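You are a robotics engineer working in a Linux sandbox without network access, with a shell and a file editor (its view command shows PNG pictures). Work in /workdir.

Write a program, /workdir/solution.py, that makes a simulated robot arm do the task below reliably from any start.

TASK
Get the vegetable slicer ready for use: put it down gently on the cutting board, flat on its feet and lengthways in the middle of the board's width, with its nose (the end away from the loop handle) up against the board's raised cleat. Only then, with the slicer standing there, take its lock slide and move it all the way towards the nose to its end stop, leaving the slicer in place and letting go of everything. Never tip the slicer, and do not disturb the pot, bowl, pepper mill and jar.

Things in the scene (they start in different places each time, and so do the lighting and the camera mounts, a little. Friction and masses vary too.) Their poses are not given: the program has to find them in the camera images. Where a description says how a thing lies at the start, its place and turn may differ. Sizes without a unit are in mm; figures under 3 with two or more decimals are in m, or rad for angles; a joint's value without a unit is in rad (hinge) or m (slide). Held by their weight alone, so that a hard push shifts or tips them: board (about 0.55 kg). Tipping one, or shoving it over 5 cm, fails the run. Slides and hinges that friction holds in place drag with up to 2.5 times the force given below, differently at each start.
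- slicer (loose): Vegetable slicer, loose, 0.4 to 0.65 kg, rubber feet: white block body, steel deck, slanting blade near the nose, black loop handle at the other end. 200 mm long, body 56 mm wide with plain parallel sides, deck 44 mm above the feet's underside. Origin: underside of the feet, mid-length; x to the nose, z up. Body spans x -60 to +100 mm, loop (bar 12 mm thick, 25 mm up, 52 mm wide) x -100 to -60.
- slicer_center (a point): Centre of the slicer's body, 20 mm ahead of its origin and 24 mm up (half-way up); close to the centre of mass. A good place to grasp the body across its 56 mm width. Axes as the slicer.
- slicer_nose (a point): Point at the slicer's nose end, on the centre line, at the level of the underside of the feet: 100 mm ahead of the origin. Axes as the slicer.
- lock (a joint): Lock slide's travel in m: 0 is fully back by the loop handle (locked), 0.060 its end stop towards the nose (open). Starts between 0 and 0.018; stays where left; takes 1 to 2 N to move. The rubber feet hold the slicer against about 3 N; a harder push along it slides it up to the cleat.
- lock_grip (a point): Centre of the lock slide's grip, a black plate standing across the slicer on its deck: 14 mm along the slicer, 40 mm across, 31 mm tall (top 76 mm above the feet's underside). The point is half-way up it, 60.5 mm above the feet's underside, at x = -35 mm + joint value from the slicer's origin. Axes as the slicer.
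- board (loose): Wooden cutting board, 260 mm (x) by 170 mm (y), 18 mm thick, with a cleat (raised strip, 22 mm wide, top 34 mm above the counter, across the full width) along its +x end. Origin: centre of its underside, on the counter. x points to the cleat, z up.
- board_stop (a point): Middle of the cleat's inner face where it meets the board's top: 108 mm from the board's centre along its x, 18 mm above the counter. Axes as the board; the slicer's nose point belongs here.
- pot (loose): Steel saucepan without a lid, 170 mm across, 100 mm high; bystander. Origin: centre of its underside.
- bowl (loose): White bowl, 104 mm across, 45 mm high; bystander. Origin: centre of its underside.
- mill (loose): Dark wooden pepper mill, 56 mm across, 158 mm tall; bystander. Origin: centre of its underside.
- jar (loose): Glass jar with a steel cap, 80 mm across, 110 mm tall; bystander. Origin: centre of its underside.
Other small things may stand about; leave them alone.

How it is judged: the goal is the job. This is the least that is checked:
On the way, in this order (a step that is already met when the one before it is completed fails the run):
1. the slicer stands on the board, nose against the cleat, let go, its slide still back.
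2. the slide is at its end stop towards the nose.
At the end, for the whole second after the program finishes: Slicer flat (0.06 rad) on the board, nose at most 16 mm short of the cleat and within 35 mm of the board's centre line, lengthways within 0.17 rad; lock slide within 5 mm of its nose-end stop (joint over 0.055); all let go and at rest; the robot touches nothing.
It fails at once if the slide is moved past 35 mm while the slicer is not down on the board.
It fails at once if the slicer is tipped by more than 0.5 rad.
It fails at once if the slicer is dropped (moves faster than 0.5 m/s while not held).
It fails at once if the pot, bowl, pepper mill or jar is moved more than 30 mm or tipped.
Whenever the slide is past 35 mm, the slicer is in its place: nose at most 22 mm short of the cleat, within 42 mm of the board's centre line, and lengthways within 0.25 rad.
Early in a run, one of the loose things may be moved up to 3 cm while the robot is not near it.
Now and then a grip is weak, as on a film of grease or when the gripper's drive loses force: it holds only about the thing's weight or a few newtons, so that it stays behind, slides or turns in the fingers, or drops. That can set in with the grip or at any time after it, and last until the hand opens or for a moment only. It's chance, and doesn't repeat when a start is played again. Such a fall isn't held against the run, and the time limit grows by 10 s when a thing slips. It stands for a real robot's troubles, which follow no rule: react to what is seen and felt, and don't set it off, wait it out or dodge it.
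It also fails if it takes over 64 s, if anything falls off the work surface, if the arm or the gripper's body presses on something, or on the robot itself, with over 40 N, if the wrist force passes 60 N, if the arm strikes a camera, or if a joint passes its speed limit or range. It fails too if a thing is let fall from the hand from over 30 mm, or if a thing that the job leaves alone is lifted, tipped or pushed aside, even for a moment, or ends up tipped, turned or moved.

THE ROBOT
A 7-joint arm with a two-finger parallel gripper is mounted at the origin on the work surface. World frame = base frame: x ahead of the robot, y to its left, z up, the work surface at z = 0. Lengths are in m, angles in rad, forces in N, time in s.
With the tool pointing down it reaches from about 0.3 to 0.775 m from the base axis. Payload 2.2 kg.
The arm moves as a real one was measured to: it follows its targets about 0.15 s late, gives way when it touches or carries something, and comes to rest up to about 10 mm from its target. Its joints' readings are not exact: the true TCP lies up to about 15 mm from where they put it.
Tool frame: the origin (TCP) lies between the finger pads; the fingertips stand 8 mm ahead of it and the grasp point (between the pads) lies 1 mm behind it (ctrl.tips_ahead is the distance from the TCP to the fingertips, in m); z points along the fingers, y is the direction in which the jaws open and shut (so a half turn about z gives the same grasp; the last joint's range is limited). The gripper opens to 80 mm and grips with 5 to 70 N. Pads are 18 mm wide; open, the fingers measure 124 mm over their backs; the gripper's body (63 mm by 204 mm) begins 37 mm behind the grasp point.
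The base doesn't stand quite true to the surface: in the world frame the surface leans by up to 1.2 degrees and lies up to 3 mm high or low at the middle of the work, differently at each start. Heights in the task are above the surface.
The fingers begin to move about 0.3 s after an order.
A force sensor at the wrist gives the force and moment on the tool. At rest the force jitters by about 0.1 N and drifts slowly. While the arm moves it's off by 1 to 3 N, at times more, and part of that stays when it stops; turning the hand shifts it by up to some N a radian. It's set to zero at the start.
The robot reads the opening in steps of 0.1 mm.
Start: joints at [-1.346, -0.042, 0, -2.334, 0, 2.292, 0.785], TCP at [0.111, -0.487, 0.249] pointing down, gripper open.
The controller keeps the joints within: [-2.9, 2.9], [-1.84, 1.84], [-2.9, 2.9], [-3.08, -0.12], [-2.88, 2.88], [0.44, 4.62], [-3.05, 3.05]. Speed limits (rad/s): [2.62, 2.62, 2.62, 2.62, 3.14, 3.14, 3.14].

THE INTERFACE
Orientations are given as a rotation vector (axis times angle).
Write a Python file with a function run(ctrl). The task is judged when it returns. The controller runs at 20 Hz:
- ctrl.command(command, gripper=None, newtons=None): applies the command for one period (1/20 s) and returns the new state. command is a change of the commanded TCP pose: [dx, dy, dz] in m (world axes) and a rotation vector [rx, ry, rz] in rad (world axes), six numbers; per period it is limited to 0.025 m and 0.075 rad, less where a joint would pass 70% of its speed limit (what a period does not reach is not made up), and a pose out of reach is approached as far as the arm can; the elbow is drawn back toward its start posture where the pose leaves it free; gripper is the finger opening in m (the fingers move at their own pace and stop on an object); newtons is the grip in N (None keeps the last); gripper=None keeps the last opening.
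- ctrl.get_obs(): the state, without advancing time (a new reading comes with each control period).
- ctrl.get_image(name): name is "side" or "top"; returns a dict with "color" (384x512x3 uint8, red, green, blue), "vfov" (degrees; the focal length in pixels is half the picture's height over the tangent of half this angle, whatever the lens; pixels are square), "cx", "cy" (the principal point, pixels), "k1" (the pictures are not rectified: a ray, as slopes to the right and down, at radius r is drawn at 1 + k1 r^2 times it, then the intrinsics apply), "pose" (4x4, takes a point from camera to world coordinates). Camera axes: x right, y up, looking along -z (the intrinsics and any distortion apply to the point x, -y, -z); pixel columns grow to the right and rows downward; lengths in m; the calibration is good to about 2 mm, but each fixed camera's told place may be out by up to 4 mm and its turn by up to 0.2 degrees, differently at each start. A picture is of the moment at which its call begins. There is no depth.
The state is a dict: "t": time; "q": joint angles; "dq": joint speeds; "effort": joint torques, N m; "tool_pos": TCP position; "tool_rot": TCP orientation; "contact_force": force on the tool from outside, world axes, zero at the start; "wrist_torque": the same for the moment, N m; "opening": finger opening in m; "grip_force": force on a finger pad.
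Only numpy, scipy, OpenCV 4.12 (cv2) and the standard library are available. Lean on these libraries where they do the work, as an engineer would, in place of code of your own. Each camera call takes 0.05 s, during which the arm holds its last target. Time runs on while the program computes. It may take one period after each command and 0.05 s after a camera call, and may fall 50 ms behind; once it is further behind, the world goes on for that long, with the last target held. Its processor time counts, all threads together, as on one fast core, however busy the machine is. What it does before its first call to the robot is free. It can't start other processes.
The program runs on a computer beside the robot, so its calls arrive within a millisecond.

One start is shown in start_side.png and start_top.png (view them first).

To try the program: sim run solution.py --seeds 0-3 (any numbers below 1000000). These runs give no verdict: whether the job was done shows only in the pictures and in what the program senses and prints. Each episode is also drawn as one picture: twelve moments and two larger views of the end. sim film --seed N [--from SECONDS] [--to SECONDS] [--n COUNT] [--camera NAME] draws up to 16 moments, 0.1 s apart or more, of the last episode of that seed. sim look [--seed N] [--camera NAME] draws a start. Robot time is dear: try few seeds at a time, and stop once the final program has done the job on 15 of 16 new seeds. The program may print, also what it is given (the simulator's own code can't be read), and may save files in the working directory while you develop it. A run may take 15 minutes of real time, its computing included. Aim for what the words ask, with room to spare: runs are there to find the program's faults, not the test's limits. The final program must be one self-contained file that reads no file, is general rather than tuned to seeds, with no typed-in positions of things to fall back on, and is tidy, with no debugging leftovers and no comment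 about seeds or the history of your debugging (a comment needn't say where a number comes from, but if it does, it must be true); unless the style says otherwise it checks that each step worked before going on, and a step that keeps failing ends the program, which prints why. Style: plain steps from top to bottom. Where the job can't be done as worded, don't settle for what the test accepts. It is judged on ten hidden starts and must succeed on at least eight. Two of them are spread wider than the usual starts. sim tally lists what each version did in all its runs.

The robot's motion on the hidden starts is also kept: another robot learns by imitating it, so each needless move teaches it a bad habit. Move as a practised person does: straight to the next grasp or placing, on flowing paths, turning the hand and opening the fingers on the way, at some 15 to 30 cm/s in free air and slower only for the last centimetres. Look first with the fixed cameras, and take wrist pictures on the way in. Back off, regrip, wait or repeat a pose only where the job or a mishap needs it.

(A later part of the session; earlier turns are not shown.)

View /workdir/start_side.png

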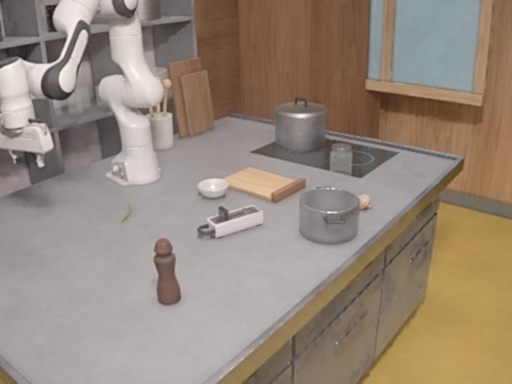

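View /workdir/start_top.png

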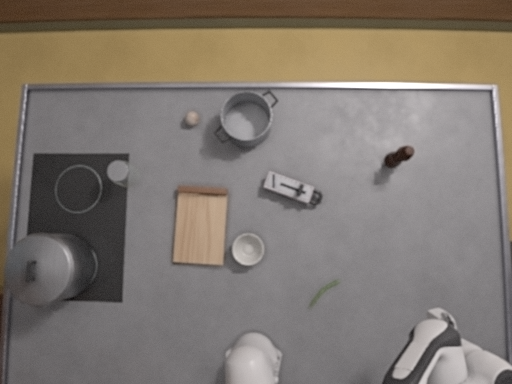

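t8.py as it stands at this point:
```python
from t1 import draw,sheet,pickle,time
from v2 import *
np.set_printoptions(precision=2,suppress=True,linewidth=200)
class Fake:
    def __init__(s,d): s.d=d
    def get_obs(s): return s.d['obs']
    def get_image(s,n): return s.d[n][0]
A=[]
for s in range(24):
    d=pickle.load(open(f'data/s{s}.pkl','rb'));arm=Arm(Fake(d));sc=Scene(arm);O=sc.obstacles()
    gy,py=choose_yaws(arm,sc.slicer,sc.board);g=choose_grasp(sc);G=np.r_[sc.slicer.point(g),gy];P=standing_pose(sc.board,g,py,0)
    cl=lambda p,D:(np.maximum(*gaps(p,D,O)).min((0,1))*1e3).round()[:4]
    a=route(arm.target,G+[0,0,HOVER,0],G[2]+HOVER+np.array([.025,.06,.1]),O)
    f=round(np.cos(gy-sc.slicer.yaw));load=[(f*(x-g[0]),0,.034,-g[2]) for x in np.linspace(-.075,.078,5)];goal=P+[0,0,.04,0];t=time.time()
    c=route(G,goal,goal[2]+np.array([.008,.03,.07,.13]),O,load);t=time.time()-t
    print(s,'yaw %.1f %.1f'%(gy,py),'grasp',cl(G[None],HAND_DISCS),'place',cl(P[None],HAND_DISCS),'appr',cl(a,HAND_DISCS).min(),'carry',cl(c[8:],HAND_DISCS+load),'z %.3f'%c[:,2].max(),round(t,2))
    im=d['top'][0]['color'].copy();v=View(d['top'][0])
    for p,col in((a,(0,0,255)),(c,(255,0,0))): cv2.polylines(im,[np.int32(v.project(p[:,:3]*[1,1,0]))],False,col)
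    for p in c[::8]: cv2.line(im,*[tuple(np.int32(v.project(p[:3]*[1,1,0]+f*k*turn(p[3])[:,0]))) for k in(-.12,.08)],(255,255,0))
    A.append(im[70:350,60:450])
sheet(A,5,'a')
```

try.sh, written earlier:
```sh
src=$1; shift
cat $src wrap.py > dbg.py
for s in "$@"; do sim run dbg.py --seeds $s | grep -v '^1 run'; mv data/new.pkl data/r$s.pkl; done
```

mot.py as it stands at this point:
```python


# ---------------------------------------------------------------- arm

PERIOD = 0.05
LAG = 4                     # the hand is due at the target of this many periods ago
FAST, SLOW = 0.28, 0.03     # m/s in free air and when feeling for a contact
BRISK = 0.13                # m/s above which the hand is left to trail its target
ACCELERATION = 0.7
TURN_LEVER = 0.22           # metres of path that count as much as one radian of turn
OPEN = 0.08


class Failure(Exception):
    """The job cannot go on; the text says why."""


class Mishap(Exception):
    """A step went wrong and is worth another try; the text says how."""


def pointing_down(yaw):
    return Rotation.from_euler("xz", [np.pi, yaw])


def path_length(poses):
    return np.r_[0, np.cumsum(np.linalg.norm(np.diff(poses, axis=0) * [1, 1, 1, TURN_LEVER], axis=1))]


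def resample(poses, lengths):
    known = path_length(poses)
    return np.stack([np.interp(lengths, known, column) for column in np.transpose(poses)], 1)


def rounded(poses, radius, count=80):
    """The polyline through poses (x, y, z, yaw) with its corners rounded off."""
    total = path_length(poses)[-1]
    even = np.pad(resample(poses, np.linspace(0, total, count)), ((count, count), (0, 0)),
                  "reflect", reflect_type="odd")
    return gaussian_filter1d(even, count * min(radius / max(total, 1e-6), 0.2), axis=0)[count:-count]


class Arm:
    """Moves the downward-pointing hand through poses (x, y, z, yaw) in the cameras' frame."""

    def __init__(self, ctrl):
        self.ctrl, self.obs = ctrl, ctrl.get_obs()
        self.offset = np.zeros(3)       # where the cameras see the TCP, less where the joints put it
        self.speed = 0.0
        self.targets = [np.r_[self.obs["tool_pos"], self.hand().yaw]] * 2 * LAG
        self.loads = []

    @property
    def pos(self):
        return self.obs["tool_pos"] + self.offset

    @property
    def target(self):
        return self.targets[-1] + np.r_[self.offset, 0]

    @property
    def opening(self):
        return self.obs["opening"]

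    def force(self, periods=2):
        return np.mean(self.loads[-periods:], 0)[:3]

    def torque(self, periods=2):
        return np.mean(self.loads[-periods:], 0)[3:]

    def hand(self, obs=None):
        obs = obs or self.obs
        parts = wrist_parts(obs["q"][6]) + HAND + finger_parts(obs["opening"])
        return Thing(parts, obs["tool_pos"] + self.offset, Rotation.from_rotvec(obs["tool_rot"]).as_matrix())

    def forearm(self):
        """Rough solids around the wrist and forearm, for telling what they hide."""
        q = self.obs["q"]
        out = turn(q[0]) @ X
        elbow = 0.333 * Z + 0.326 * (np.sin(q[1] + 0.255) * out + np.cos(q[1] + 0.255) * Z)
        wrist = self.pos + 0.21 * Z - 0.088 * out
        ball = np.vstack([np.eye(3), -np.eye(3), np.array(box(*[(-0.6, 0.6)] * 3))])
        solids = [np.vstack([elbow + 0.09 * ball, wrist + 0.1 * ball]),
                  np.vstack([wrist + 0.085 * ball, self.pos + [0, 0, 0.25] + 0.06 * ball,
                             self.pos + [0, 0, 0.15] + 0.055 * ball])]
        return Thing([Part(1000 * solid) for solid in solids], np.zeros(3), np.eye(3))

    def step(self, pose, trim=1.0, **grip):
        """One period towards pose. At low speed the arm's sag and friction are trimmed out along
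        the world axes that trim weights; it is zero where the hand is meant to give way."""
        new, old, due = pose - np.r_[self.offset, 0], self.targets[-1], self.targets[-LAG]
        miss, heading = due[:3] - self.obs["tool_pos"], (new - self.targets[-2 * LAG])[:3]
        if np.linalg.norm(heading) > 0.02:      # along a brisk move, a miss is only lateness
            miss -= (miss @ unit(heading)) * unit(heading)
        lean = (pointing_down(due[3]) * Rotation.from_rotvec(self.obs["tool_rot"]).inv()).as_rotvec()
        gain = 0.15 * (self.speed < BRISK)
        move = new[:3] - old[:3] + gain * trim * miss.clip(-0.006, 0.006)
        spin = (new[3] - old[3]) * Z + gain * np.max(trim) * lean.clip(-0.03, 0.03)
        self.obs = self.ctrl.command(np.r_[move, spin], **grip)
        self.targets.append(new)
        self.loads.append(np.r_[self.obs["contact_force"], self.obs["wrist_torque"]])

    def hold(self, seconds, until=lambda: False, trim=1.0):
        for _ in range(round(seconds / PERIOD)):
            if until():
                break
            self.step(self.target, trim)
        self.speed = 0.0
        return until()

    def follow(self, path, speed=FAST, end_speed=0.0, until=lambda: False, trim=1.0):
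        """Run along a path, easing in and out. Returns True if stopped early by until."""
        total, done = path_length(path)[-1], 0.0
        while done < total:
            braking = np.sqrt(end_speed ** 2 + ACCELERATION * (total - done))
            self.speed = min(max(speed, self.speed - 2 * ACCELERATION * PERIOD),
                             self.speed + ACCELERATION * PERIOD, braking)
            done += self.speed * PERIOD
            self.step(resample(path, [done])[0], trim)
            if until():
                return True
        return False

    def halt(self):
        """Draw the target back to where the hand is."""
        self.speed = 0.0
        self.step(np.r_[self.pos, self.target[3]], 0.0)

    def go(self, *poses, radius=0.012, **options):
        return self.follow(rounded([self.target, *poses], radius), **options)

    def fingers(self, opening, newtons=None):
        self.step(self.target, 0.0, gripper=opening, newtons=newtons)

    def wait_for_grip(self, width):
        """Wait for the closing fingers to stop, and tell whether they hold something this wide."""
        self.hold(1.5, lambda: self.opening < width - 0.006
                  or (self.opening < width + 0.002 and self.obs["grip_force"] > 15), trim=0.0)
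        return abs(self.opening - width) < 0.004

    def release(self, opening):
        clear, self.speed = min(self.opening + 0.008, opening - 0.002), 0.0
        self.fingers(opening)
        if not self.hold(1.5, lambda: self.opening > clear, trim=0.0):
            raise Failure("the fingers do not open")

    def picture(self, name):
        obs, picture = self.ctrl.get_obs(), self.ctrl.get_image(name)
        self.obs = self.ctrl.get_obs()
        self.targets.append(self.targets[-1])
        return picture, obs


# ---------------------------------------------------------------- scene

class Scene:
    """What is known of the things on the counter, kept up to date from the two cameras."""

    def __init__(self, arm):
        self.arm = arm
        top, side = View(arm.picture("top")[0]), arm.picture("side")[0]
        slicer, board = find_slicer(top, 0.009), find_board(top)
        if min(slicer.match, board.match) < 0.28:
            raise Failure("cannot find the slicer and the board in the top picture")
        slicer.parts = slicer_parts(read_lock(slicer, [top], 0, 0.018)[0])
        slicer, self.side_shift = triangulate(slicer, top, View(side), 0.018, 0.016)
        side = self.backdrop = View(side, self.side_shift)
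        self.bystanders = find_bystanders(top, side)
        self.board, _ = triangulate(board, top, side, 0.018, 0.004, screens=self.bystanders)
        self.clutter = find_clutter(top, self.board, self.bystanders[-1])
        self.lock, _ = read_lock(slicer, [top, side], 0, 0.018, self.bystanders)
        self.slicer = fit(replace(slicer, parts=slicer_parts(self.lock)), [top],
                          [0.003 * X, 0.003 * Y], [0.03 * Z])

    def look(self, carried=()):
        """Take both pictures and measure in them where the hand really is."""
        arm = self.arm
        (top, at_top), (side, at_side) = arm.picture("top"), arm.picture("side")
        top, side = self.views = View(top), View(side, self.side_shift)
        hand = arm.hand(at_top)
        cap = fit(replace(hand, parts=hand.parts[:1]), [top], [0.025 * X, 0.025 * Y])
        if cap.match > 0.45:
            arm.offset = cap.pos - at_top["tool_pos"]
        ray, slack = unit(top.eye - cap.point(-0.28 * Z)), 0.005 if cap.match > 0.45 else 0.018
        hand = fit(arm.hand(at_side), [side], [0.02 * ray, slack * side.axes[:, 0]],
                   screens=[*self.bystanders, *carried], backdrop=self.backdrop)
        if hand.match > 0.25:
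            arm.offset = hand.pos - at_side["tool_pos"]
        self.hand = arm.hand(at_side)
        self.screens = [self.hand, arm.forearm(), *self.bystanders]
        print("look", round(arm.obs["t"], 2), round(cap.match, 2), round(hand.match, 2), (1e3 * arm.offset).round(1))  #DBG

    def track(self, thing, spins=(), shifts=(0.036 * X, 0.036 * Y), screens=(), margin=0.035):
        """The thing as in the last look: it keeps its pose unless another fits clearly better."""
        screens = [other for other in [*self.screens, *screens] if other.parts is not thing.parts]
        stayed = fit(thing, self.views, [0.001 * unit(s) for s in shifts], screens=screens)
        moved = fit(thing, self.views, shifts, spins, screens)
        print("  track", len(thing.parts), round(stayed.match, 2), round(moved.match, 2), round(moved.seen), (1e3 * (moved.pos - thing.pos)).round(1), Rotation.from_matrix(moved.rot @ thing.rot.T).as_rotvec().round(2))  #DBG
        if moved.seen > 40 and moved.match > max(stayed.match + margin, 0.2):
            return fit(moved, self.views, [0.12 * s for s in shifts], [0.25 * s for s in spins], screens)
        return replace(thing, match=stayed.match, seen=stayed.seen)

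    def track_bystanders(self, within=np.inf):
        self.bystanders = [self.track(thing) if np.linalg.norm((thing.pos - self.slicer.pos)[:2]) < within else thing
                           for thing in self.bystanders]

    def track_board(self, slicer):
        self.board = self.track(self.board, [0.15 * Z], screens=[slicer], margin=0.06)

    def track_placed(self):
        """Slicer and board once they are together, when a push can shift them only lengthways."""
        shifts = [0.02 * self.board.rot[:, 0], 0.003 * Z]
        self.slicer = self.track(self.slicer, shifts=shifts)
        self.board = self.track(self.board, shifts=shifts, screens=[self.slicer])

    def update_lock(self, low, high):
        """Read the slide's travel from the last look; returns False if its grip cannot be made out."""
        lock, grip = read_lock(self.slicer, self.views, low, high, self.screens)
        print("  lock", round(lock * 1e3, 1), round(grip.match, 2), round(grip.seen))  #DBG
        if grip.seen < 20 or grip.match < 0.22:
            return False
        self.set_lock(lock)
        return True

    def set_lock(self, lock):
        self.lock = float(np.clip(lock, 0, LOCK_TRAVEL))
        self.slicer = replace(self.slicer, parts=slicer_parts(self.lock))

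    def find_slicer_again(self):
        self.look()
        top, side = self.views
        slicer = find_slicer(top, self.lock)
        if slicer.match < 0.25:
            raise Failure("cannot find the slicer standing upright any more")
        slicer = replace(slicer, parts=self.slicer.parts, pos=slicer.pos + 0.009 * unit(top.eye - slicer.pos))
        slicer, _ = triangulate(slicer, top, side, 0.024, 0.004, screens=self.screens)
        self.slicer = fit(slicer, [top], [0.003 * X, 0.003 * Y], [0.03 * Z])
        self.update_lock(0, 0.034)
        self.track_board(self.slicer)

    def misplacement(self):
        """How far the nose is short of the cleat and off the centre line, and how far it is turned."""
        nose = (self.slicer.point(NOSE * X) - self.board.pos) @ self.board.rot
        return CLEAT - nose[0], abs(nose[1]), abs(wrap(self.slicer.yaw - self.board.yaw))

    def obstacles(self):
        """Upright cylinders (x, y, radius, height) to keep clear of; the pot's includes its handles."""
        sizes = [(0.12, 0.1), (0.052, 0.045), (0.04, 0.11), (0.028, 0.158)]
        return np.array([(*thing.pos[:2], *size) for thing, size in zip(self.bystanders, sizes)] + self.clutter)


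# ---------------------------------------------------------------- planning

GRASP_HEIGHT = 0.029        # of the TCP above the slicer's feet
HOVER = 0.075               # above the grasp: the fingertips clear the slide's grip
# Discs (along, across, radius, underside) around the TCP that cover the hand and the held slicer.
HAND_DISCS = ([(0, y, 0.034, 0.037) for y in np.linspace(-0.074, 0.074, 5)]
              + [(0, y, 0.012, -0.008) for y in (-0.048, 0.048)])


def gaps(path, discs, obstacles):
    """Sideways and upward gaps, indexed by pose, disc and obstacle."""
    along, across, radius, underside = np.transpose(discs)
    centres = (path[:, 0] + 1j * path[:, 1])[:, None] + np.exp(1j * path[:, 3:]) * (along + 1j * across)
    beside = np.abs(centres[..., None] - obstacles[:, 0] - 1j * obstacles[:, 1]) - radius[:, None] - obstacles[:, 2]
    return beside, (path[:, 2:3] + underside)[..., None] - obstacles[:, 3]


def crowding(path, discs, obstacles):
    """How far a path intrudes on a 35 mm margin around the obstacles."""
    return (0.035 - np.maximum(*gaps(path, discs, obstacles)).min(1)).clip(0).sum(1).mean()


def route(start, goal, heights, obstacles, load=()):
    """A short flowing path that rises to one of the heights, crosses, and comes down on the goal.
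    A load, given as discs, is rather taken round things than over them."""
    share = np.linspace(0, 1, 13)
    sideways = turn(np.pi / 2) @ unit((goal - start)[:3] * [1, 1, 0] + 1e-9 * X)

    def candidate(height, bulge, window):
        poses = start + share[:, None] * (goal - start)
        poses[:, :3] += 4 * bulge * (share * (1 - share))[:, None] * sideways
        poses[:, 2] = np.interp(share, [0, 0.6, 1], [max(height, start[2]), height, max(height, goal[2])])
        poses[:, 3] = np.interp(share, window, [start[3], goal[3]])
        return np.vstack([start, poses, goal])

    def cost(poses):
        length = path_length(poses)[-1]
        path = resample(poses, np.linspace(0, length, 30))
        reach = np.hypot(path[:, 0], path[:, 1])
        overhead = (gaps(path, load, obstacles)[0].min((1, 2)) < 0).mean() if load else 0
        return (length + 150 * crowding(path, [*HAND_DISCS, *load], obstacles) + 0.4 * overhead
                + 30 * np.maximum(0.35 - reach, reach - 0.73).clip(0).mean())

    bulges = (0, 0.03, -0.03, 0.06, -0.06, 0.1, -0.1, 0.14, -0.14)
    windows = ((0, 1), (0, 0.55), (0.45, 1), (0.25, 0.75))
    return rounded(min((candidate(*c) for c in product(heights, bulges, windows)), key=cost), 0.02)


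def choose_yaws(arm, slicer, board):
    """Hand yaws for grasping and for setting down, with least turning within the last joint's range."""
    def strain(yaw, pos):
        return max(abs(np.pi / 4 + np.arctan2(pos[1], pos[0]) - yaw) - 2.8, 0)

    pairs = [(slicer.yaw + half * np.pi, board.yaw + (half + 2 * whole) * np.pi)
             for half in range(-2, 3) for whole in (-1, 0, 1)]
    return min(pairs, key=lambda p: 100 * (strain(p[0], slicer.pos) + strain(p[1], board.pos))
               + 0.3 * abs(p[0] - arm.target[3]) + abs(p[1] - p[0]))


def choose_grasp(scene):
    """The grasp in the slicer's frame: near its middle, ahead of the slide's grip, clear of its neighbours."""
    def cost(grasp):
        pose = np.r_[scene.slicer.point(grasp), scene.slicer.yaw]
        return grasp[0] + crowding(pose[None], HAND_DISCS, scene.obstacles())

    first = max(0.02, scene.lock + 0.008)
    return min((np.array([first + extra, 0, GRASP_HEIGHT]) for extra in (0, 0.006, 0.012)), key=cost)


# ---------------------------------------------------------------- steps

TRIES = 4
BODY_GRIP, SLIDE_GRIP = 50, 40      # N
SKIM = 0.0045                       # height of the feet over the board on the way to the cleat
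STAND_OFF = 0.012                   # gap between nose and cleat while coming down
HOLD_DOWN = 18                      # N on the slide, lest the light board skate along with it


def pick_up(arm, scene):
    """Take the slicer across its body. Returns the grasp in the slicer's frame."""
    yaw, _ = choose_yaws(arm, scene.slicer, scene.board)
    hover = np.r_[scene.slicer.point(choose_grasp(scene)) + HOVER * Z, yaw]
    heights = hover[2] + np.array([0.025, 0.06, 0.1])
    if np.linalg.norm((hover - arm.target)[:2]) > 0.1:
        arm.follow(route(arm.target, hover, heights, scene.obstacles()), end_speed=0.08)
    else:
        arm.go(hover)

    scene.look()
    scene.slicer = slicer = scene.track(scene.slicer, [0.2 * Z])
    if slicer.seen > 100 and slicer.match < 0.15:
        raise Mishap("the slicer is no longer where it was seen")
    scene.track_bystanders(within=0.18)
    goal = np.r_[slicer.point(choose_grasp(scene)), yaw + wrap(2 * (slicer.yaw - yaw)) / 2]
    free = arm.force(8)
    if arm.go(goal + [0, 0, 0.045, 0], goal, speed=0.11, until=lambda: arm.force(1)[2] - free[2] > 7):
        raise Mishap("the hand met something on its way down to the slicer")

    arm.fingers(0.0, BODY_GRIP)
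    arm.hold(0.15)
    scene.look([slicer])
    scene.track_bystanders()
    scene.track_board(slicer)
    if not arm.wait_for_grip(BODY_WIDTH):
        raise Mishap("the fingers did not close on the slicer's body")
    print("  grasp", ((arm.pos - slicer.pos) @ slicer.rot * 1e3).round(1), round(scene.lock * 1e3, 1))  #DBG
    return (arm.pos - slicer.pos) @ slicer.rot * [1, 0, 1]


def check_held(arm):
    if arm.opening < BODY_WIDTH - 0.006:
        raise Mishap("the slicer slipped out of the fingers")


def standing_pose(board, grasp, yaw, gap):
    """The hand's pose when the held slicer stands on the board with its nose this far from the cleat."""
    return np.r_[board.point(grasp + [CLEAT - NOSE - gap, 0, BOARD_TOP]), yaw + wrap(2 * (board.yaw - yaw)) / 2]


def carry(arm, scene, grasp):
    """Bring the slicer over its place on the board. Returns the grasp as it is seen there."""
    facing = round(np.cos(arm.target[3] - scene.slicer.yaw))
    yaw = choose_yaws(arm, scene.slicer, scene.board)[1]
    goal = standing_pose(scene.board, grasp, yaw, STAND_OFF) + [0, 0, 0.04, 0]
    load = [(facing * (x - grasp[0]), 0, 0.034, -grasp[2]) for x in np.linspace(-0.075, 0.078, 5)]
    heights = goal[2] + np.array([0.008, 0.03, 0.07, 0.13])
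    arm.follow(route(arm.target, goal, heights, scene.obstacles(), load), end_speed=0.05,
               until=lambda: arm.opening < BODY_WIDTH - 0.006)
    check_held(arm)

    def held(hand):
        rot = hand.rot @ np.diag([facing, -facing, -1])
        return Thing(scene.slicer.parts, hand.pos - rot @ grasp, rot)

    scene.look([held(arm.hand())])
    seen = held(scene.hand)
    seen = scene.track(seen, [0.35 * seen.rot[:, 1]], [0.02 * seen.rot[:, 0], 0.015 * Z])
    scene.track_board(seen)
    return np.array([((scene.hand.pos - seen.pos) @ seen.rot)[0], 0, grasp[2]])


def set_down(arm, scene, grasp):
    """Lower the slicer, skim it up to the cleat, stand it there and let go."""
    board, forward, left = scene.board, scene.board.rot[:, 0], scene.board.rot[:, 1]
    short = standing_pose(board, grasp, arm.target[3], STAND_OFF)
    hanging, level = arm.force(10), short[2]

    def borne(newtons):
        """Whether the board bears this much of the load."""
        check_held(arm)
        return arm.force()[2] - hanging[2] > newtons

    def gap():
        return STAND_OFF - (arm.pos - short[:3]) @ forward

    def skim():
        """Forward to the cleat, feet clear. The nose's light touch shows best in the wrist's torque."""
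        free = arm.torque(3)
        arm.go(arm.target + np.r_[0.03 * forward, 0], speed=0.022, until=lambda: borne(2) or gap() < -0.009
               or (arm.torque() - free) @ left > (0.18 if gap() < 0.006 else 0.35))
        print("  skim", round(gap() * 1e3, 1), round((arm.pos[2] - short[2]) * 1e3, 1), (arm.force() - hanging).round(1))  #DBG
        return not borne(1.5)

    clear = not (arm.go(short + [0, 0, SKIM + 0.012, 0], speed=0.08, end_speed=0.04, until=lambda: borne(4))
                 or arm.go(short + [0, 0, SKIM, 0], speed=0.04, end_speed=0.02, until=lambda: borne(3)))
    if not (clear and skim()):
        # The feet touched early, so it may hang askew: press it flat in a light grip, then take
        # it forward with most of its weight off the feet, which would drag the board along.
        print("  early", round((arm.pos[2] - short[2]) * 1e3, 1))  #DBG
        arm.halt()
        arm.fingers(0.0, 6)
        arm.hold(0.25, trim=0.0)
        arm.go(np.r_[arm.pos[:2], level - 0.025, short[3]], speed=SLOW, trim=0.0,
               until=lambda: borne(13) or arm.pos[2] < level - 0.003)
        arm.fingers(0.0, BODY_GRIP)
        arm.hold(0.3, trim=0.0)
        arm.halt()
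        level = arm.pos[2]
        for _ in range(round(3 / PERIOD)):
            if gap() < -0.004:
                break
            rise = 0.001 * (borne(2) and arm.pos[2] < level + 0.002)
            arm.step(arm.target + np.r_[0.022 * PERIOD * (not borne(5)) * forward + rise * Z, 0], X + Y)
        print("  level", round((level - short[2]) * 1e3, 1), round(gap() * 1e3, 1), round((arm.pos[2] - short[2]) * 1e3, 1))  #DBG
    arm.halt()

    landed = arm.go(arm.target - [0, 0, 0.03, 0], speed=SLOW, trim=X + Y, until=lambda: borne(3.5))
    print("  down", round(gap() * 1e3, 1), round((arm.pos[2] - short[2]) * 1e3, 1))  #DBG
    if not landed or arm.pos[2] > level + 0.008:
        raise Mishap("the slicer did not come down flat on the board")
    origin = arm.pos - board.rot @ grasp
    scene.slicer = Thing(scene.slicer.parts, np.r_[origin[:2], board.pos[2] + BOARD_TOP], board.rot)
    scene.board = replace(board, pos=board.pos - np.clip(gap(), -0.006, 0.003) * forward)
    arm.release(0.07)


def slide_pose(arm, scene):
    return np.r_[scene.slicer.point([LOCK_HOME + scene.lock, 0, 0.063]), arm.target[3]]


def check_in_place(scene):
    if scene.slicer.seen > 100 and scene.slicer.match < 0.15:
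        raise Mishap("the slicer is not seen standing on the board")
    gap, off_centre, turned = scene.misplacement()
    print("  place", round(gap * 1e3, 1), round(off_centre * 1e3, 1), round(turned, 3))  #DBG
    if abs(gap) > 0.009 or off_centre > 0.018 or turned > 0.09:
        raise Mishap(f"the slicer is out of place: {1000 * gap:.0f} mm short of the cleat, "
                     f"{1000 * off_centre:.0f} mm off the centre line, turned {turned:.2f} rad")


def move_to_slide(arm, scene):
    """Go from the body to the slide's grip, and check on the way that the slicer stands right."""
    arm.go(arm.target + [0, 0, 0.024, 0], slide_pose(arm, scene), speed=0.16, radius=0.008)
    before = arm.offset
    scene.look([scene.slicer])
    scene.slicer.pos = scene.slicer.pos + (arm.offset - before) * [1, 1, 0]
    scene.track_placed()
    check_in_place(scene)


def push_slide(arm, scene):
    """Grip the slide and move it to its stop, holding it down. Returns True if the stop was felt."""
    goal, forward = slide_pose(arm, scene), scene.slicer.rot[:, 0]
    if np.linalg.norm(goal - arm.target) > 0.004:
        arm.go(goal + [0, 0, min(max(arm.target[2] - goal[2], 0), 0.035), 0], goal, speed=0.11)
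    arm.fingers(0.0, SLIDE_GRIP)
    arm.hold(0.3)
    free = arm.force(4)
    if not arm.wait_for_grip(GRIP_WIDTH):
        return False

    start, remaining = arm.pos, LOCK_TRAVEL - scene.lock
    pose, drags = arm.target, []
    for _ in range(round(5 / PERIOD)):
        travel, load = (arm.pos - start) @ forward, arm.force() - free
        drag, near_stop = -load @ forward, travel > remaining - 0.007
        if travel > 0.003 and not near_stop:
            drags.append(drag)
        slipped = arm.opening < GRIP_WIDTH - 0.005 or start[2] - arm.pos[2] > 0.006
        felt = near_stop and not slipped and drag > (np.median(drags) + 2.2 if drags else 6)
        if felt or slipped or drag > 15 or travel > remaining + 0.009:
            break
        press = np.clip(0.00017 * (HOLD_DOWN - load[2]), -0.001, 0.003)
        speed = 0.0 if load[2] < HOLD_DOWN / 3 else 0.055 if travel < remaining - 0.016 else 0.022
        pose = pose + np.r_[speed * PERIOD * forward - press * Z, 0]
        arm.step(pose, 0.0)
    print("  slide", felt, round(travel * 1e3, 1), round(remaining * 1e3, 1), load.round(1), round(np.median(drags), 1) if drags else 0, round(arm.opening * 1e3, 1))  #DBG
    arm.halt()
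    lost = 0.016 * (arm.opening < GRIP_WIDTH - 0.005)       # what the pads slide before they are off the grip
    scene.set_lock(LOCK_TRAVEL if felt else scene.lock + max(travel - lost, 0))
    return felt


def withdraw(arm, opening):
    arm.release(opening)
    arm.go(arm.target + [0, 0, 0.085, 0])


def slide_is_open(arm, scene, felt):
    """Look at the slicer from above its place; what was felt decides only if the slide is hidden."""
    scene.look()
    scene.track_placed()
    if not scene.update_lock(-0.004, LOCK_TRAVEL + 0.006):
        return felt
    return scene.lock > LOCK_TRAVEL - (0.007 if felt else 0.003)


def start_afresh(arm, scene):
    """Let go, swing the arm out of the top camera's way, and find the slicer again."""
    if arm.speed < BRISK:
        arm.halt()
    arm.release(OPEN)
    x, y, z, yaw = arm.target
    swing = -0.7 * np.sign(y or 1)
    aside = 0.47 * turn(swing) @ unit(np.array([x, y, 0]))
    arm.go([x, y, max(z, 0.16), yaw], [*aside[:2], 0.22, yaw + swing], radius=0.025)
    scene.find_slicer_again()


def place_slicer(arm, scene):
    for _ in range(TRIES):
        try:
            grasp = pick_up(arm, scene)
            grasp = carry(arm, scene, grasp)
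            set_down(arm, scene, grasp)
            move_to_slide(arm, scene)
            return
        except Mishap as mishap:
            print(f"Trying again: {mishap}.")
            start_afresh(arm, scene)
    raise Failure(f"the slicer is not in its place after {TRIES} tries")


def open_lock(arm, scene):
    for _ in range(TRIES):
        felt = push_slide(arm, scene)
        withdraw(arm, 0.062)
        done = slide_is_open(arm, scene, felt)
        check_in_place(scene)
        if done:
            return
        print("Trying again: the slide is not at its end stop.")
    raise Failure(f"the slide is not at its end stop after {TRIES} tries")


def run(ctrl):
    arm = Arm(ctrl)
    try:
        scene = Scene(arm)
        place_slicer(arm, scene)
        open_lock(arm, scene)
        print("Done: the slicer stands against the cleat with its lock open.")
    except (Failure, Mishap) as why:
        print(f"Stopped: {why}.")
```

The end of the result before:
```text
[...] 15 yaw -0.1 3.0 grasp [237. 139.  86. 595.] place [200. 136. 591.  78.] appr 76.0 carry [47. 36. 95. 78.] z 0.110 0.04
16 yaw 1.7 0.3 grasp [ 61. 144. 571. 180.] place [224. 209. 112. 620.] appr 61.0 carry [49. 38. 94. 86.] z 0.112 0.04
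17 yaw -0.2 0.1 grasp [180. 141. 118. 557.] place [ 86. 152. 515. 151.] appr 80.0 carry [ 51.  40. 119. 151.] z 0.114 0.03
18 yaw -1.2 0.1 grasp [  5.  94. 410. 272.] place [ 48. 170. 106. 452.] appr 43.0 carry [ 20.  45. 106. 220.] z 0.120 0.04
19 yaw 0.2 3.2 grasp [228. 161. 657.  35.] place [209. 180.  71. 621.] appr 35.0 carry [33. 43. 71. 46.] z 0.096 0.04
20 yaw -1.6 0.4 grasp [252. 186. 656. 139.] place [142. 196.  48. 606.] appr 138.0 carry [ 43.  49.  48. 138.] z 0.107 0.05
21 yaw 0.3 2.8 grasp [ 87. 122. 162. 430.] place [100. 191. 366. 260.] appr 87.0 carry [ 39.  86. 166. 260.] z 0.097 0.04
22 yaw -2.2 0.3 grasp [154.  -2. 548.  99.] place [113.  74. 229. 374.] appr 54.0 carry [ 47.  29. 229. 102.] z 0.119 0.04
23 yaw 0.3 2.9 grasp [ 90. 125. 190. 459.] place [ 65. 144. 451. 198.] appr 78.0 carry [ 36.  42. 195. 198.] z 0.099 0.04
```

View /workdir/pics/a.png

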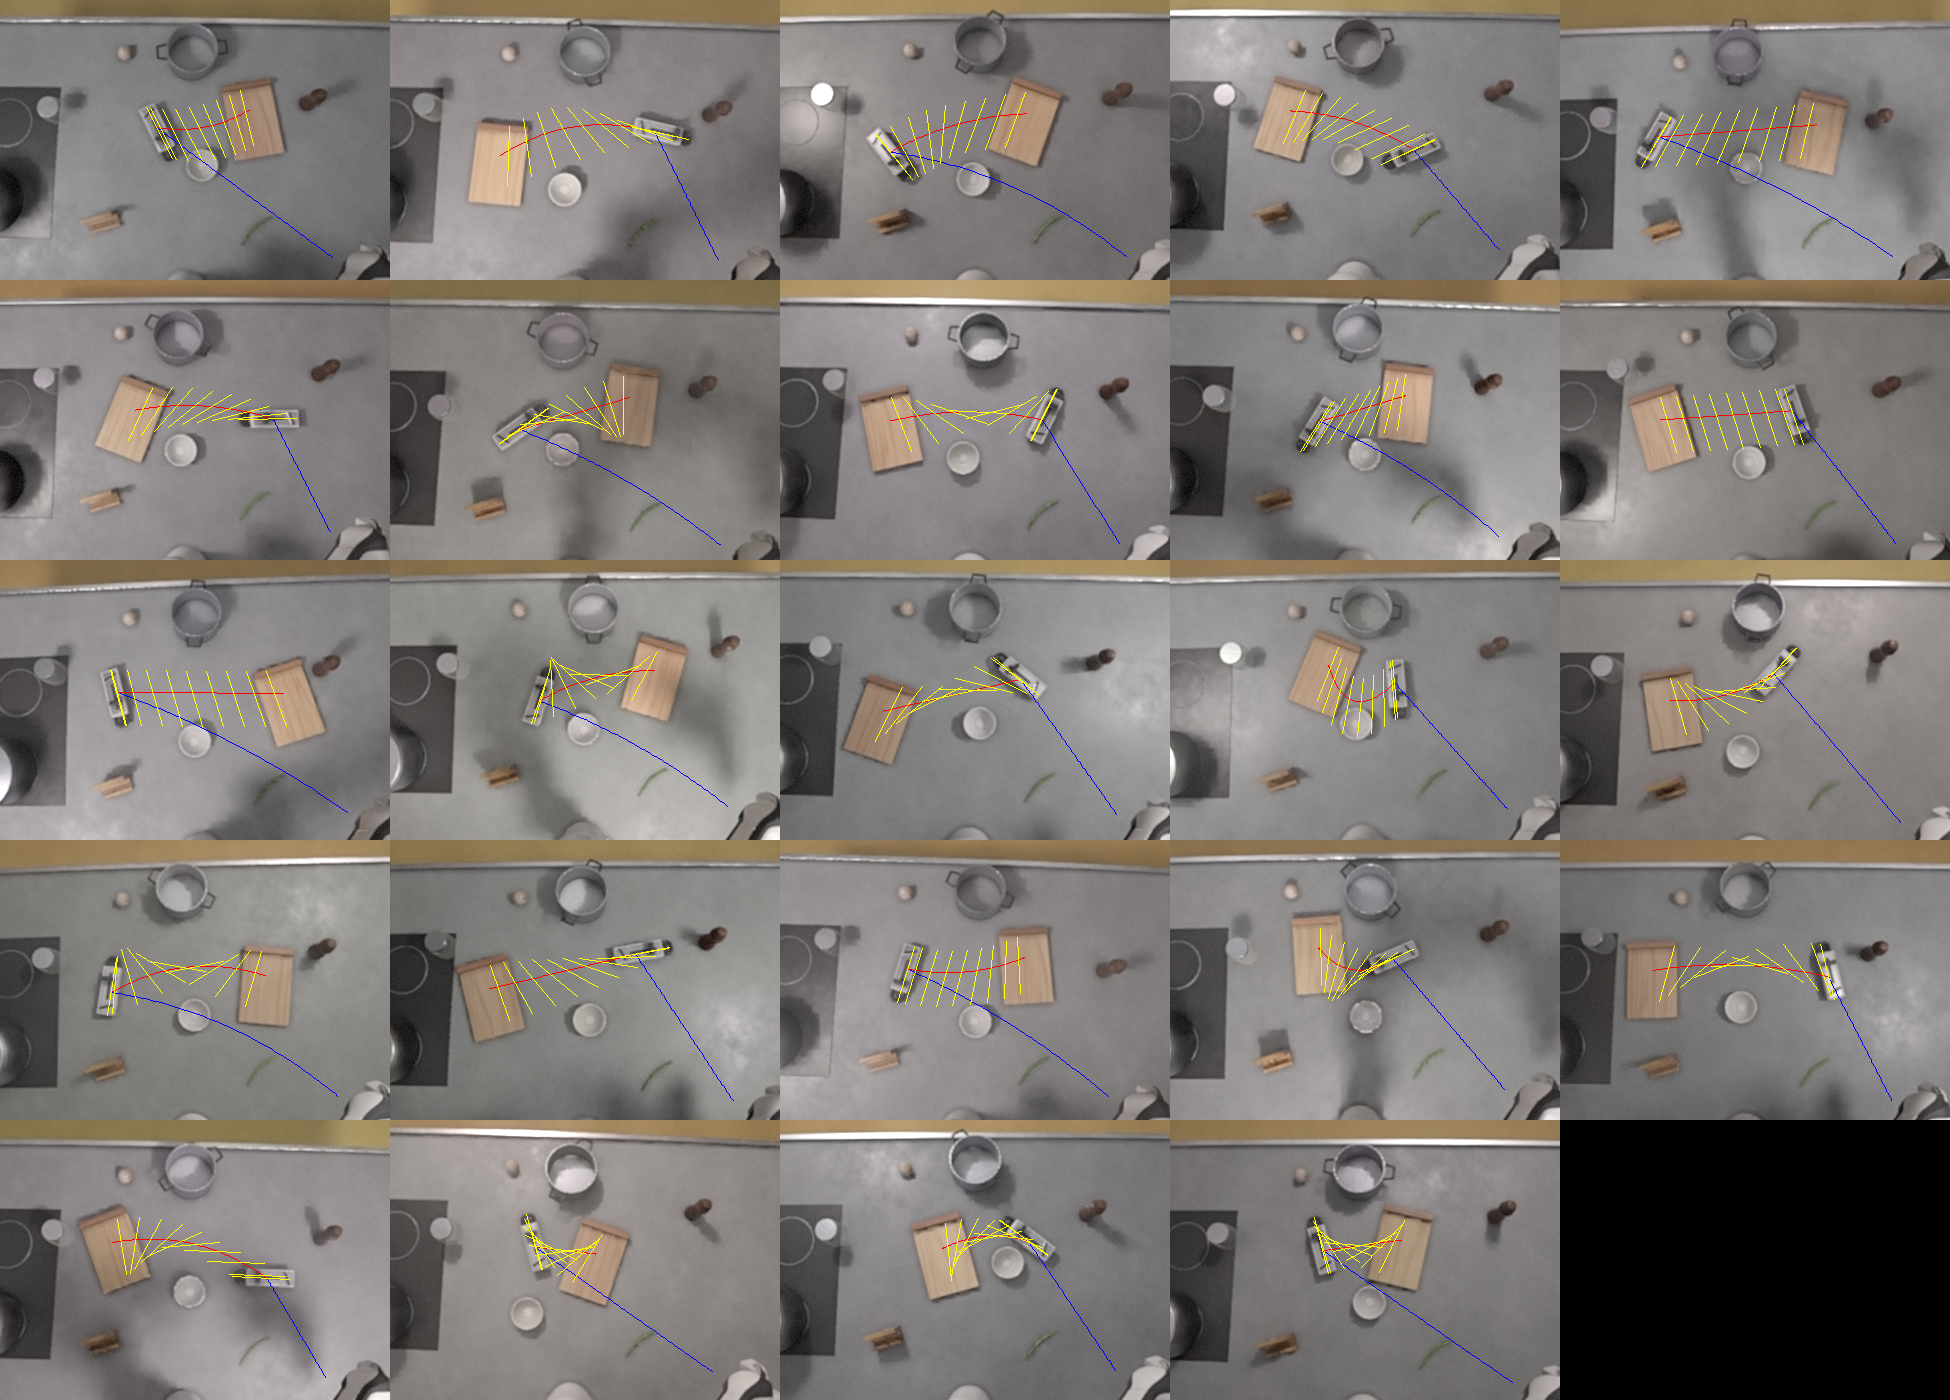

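```bash
cd /workdir; python3 - <<'E'
m=open('mot.py').read()
a=m.index("def crowding");b=m.index("def route")
m=m[:a]+'''def crowding(path, discs, obstacles, margin):
    """The mean square of how far a path intrudes on a margin around the obstacles."""
    return ((margin - np.maximum(*gaps(path, discs, obstacles)).min(1)).clip(0) ** 2).sum(1).mean()


'''+m[b:]
m=m.replace("150 * crowding(path, [*HAND_DISCS, *load], obstacles)","4000 * crowding(path, [*HAND_DISCS, *load], obstacles, 0.04)")
a=m.index("    def cost(grasp):");b=m.index("# ---------------------------------------------------------------- steps")
m=m[:a]+'''    def cost(grasp):
        pose = np.r_[scene.slicer.point(grasp), scene.slicer.yaw]
        return (abs(grasp[0] - 0.02) + 4 * abs(grasp[1])
                + 300 * crowding(pose[None], HAND_DISCS, scene.obstacles(), 0.015))

    along = np.arange(0.008, 0.05, 0.003)
    return np.array(min(product(along[along > scene.lock + 0.008], (0, 0.004, -0.004), [GRASP_HEIGHT]), key=cost))


'''+m[b:]
open('mot.py','w').write(m)
E
cat vis.py mot.py > v2.py; python3 t8.py | sed -n '1p;7p;14p;15p;19p;23p'
echo "[['push_slide',24,12,.002,0]]" > arg.txt; bash try.sh v2.py 14 | grep -v 'track 2'
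echo "[['carry',24,8,.002,0]]" > arg.txt; bash try.sh v2.py 9 | grep -v 'track 2'
echo "[]" > arg.txt; bash try.sh v2.py 18 21 | grep -v 'track 2'
```

```text
0 yaw 0.5 0.2 grasp [ 73.  98. 218. 396.] place [ 86. 117. 520.  64.] appr 73.0 carry [ 50.  26. 218.  64.] z 0.117 0.03
6 yaw 2.2 -0.1 grasp [148.  22. 118. 532.] place [ 80. 158. 470.  96.] appr 60.0 carry [ 33.  44. 121.  96.] z 0.118 0.04
13 yaw 0.1 -0.4 grasp [ 91.  64. 401. 210.] place [ 58.  94. 168. 430.] appr 91.0 carry [ 17.  44. 168. 211.] z 0.120 0.04
14 yaw 2.4 0.2 grasp [ 13. 164. 417. 273.] place [198. 176.  88. 589.] appr 38.0 carry [ 28.  57.  88. 233.] z 0.108 0.03
18 yaw -1.2 0.1 grasp [  9.  93. 412. 272.] place [ 46. 169. 110. 448.] appr 43.0 carry [ 20.  45. 110. 219.] z 0.120 0.04
22 yaw -2.2 0.3 grasp [181.  11. 572.  83.] place [ 88.  93. 218. 376.] appr 54.0 carry [ 56.  30. 218.  85.] z 0.119 0.04
seed 14: ran (35.6 s, 1.2 s of it while the program computed)
  peaks (forces smoothed over 0.04 s; joint_speed as a share of its limit): {'wrist_N': 29.6, 'joint_speed': 0.43}
  printed:
    look 4.72 0.71 0.51 [ 0.9  4.6 -6.3]
      track 7 0.49 0.48 316 [-0.4  0.   0. ] [0. 0. 0.]
    look 5.83 0.72 0.59 [ 0.5  5.2 -6.3]
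      track 3 0.18 0.51 608 [-14.8   5.    0. ] [0. 0. 0.]
      grasp [31.1 -1.1 28.6] 11.6
    Trying again: the slicer slipped out of the fingers.
    look 9.83 0.74 0.53 [-3.1  3.1 -6.3]
      lock 14.4 0.56 90
      track 3 0.48 0.48 630 [0. 0. 0.] [0. 0. 0.]
    look 11.97 0.71 0.51 [-0.4  4.4 -6.6]
      track 7 0.47 0.47 332 [ 0.4 -0.9  0. ] [0. 0. 0.]
    look 13.12 0.71 0.53 [-1.1  4.7 -7.5]
      track 3 0.52 0.53 584 [-0.4  0.4  0. ] [ 0.  0. -0.]
      grasp [45.2  1.  30. ] 14.4
    look 16.41 0.74 0.59 [-4.2  2.9 -7.9]
      track 7 0.22 0.37 215 [-1.2 -0.2 -4.8] [ 0.01 -0.07  0.  ]
      track 3 0.43 0.43 340 [ 1.5 -1.3  0. ] [0.   0.   0.01]
      skim 12.1 7.6 [-0.4 -1.   3.9]
      early 7.6
      level 2.4 -4.2 6.2
      down -5.4 3.6
    look 21.52 0.74 0.59 [-4.3  2.6 -7.1]
      track 7 0.33 0.36 369 [-0.5 -0.1  2.3] [0. 0. 0.]
      track 3 0.43 0.43 420 [-0.5 -0.1 -0.8] [0. 0. 0.]
      place 0.2 1.3 0.0
    INJECT 22.725
      slide False 21.9 45.6 [-4.8 -0.9 10.1] 2.9 41.6
    look 24.57 0.73 0.56 [-4.3  3.1 -8.3]
      track 7 0.22 0.33 385 [5.9 1.1 3. ] [0. 0. 0.]
      track 3 0.39 0.44 413 [ 6.9  1.3 -0.8] [0. 0. 0.]
      lock 34.2 0.28 36
      place 2.1 1.3 0.0
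    Trying again: the slide is not at its end stop.
      slide True 34.4 25.8 [-5.3 -2.5 19. ] 2.5 39.4
    look 28.8 0.75 0.56 [-3.6  2.6 -7.3]
      track 7 0.35 0.37 309 [3.7 0.7 0.8] [0. 0. 0.]
      track 3 0.45 0.45 364 [-0.  -0.   0.7] [0. 0. 0.]
      lock 2.4 0.25 36
      place 2.1 1.3 0.0
    Trying again: the slide is not at its end stop.
    look 32.3 0.74 0.55 [-3.6  2.8 -6.9]
      track 7 0.3 0.31 457 [ 2.9  0.6 -0.4] [0. 0. 0.]
      track 3 0.44 0.44 461 [0.  0.  1.1] [0. 0. 0.]
      lock 63.6 0.29 36
      place 2.1 1.3 0.0
    Done: the slicer stands against the cleat with its lock open.
    EVAL t 32.4 gap 0.4 lat 5.1 yaw -0.004 lock 60.2 (0.54 0.34) board moved [-1.1  7.6] 0.019
seed 14 drawn, picture: /workdir/pics/film_43_14.png
seed 9: ran (13.1 s, 0.7 s of it while the program computed)
  peaks (forces smoothed over 0.04 s; joint_speed as a share of its limit): {'wrist_N': 8.55, 'joint_speed': 0.25}
  printed:
    look 3.34 0.78 0.39 [ 2.1  4.2 -1.8]
      track 7 0.08 0.32 398 [-13.5  19.5   0. ] [ 0.    0.   -0.08]
    look 4.55 0.77 0.33 [ 1.7  4.3 -1.9]
      track 3 0.51 0.51 724 [0. 0. 0.] [0. 0. 0.]
      grasp [20.7 -3.2 29.3] 7.9
    INJECT 6.0
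    Trying again: the slicer slipped out of the fingers.
    look 9.8 0.76 0.45 [ 2.8  4.5 -2.5]
    Stopped: cannot find the slicer standing upright any more.
    EVAL t 9.9 gap -50.3 lat 42.9 yaw -0.362 lock 63.5 (0.16 -0.01) board moved [0.8 2.6] -0.006
seed 9 drawn, picture: /workdir/pics/film_44_9.png
seed 18: ran (17.15 s, 0.6 s of it while the program computed)
  peaks (forces smoothed over 0.04 s; joint_speed as a share of its limit): {'wrist_N': 21.79, 'joint_speed': 0.29}
  printed:
    look 3.02 0.79 0.47 [-0.1  3.4 -0.6]
      track 7 0.49 0.49 320 [1.1 1.1 0. ] [ 0.    0.   -0.01]
    look 4.12 0.79 0.44 [ 0.3  4.7 -0.8]
      track 3 0.33 0.48 572 [15.5 -1.2  0. ] [ 0.  0. -0.]
      grasp [21.7  0.9 27.8] 1.1
    look 6.73 0.75 0.56 [-0.3  1.3 -1.4]
      track 7 0.32 0.41 203 [0.6 0.  4.1] [-0.    0.02  0.  ]
      track 3 0.49 0.49 238 [1.1 0.  0. ] [ 0.  0. -0.]
      skim -6.3 3.6 [-0.5 -1.2 -0.2]
      down -8.4 2.4
    look 9.99 0.76 0.56 [ 0.2  1.8 -1. ]
      track 7 0.27 0.37 303 [-1.8 -0.1  3. ] [0. 0. 0.]
      track 3 0.41 0.42 268 [-2.  -0.1 -2.6] [0. 0. 0.]
      place -2.2 0.9 0.0
      slide True 57.4 58.9 [-5.7 -0.5 19.4] 2.5 39.8
    look 13.69 0.76 0.55 [-0.1  1.  -3.6]
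      track 7 0.43 0.43 314 [0.6 0.  1.5] [0. 0. 0.]
      track 3 0.44 0.44 170 [ 1.   0.1 -0.8] [0. 0. 0.]
      lock 62.0 0.41 42
      place -2.2 0.9 0.0
    Done: the slicer stands against the cleat with its lock open.
    EVAL t 13.8 gap -0.4 lat 4.8 yaw -0.004 lock 64.7 (0.55 0.30) board moved [20.5 -2.4] -0.004
seed 18 drawn, picture: /workdir/pics/film_45_18.png
seed 21: ran (18.52 s, 0.87 s of it while the program computed)
  peaks (forces smoothed over 0.04 s; joint_speed as a share of its limit): {'wrist_N': 21.39, 'joint_speed': 0.45}
  printed:
    look 4.01 0.67 0.54 [ 3.5  3.7 -2.1]
      track 7 0.38 0.38 339 [-0.6  0.   0. ] [0.   0.   0.01]
    look 5.12 0.68 0.5 [ 2.   3.1 -2.1]
      track 3 0.31 0.49 725 [21.  -0.9  0. ] [0. 0. 0.]
      grasp [17.1  3.7 27.3] 11.2
    look 8.28 0.71 0.47 [ 4.3  5.6 -1.6]
      track 7 0.36 0.41 185 [-0.7  0.3  4.4] [0.01 0.02 0.  ]
      track 3 0.4 0.4 454 [ 1. -1.  0.] [0. 0. 0.]
      skim -7.0 3.8 [-0.5 -0.1 -0.7]
      down -8.7 0.0
    look 11.55 0.71 0.47 [ 4.4  5.8 -1. ]
      track 7 0.4 0.42 352 [-1.8  0.6  1.7] [0. 0. 0.]
      track 3 0.35 0.37 494 [-3.8  1.2 -0.4] [0. 0. 0.]
      place -2.6 1.4 0.0
      slide True 47.5 48.8 [-3.9  2.7 20.6] 2.1 39.8
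    look 15.2 0.71 0.48 [ 4.8  5.7 -1.3]
      track 7 0.39 0.41 320 [0.  0.  2.4] [0. 0. 0.]
      track 3 0.42 0.42 359 [-4.1  1.3 -1.3] [0. 0. 0.]
      lock 55.1 0.49 50
      place -2.6 1.4 0.0
    Done: the slicer stands against the cleat with its lock open.
    EVAL t 15.3 gap -0.7 lat 3.8 yaw 0.007 lock 57.5 (0.49 0.37) board moved [23.2  5.1] -0.000
seed 21 drawn, picture: /workdir/pics/film_46_21.png
```

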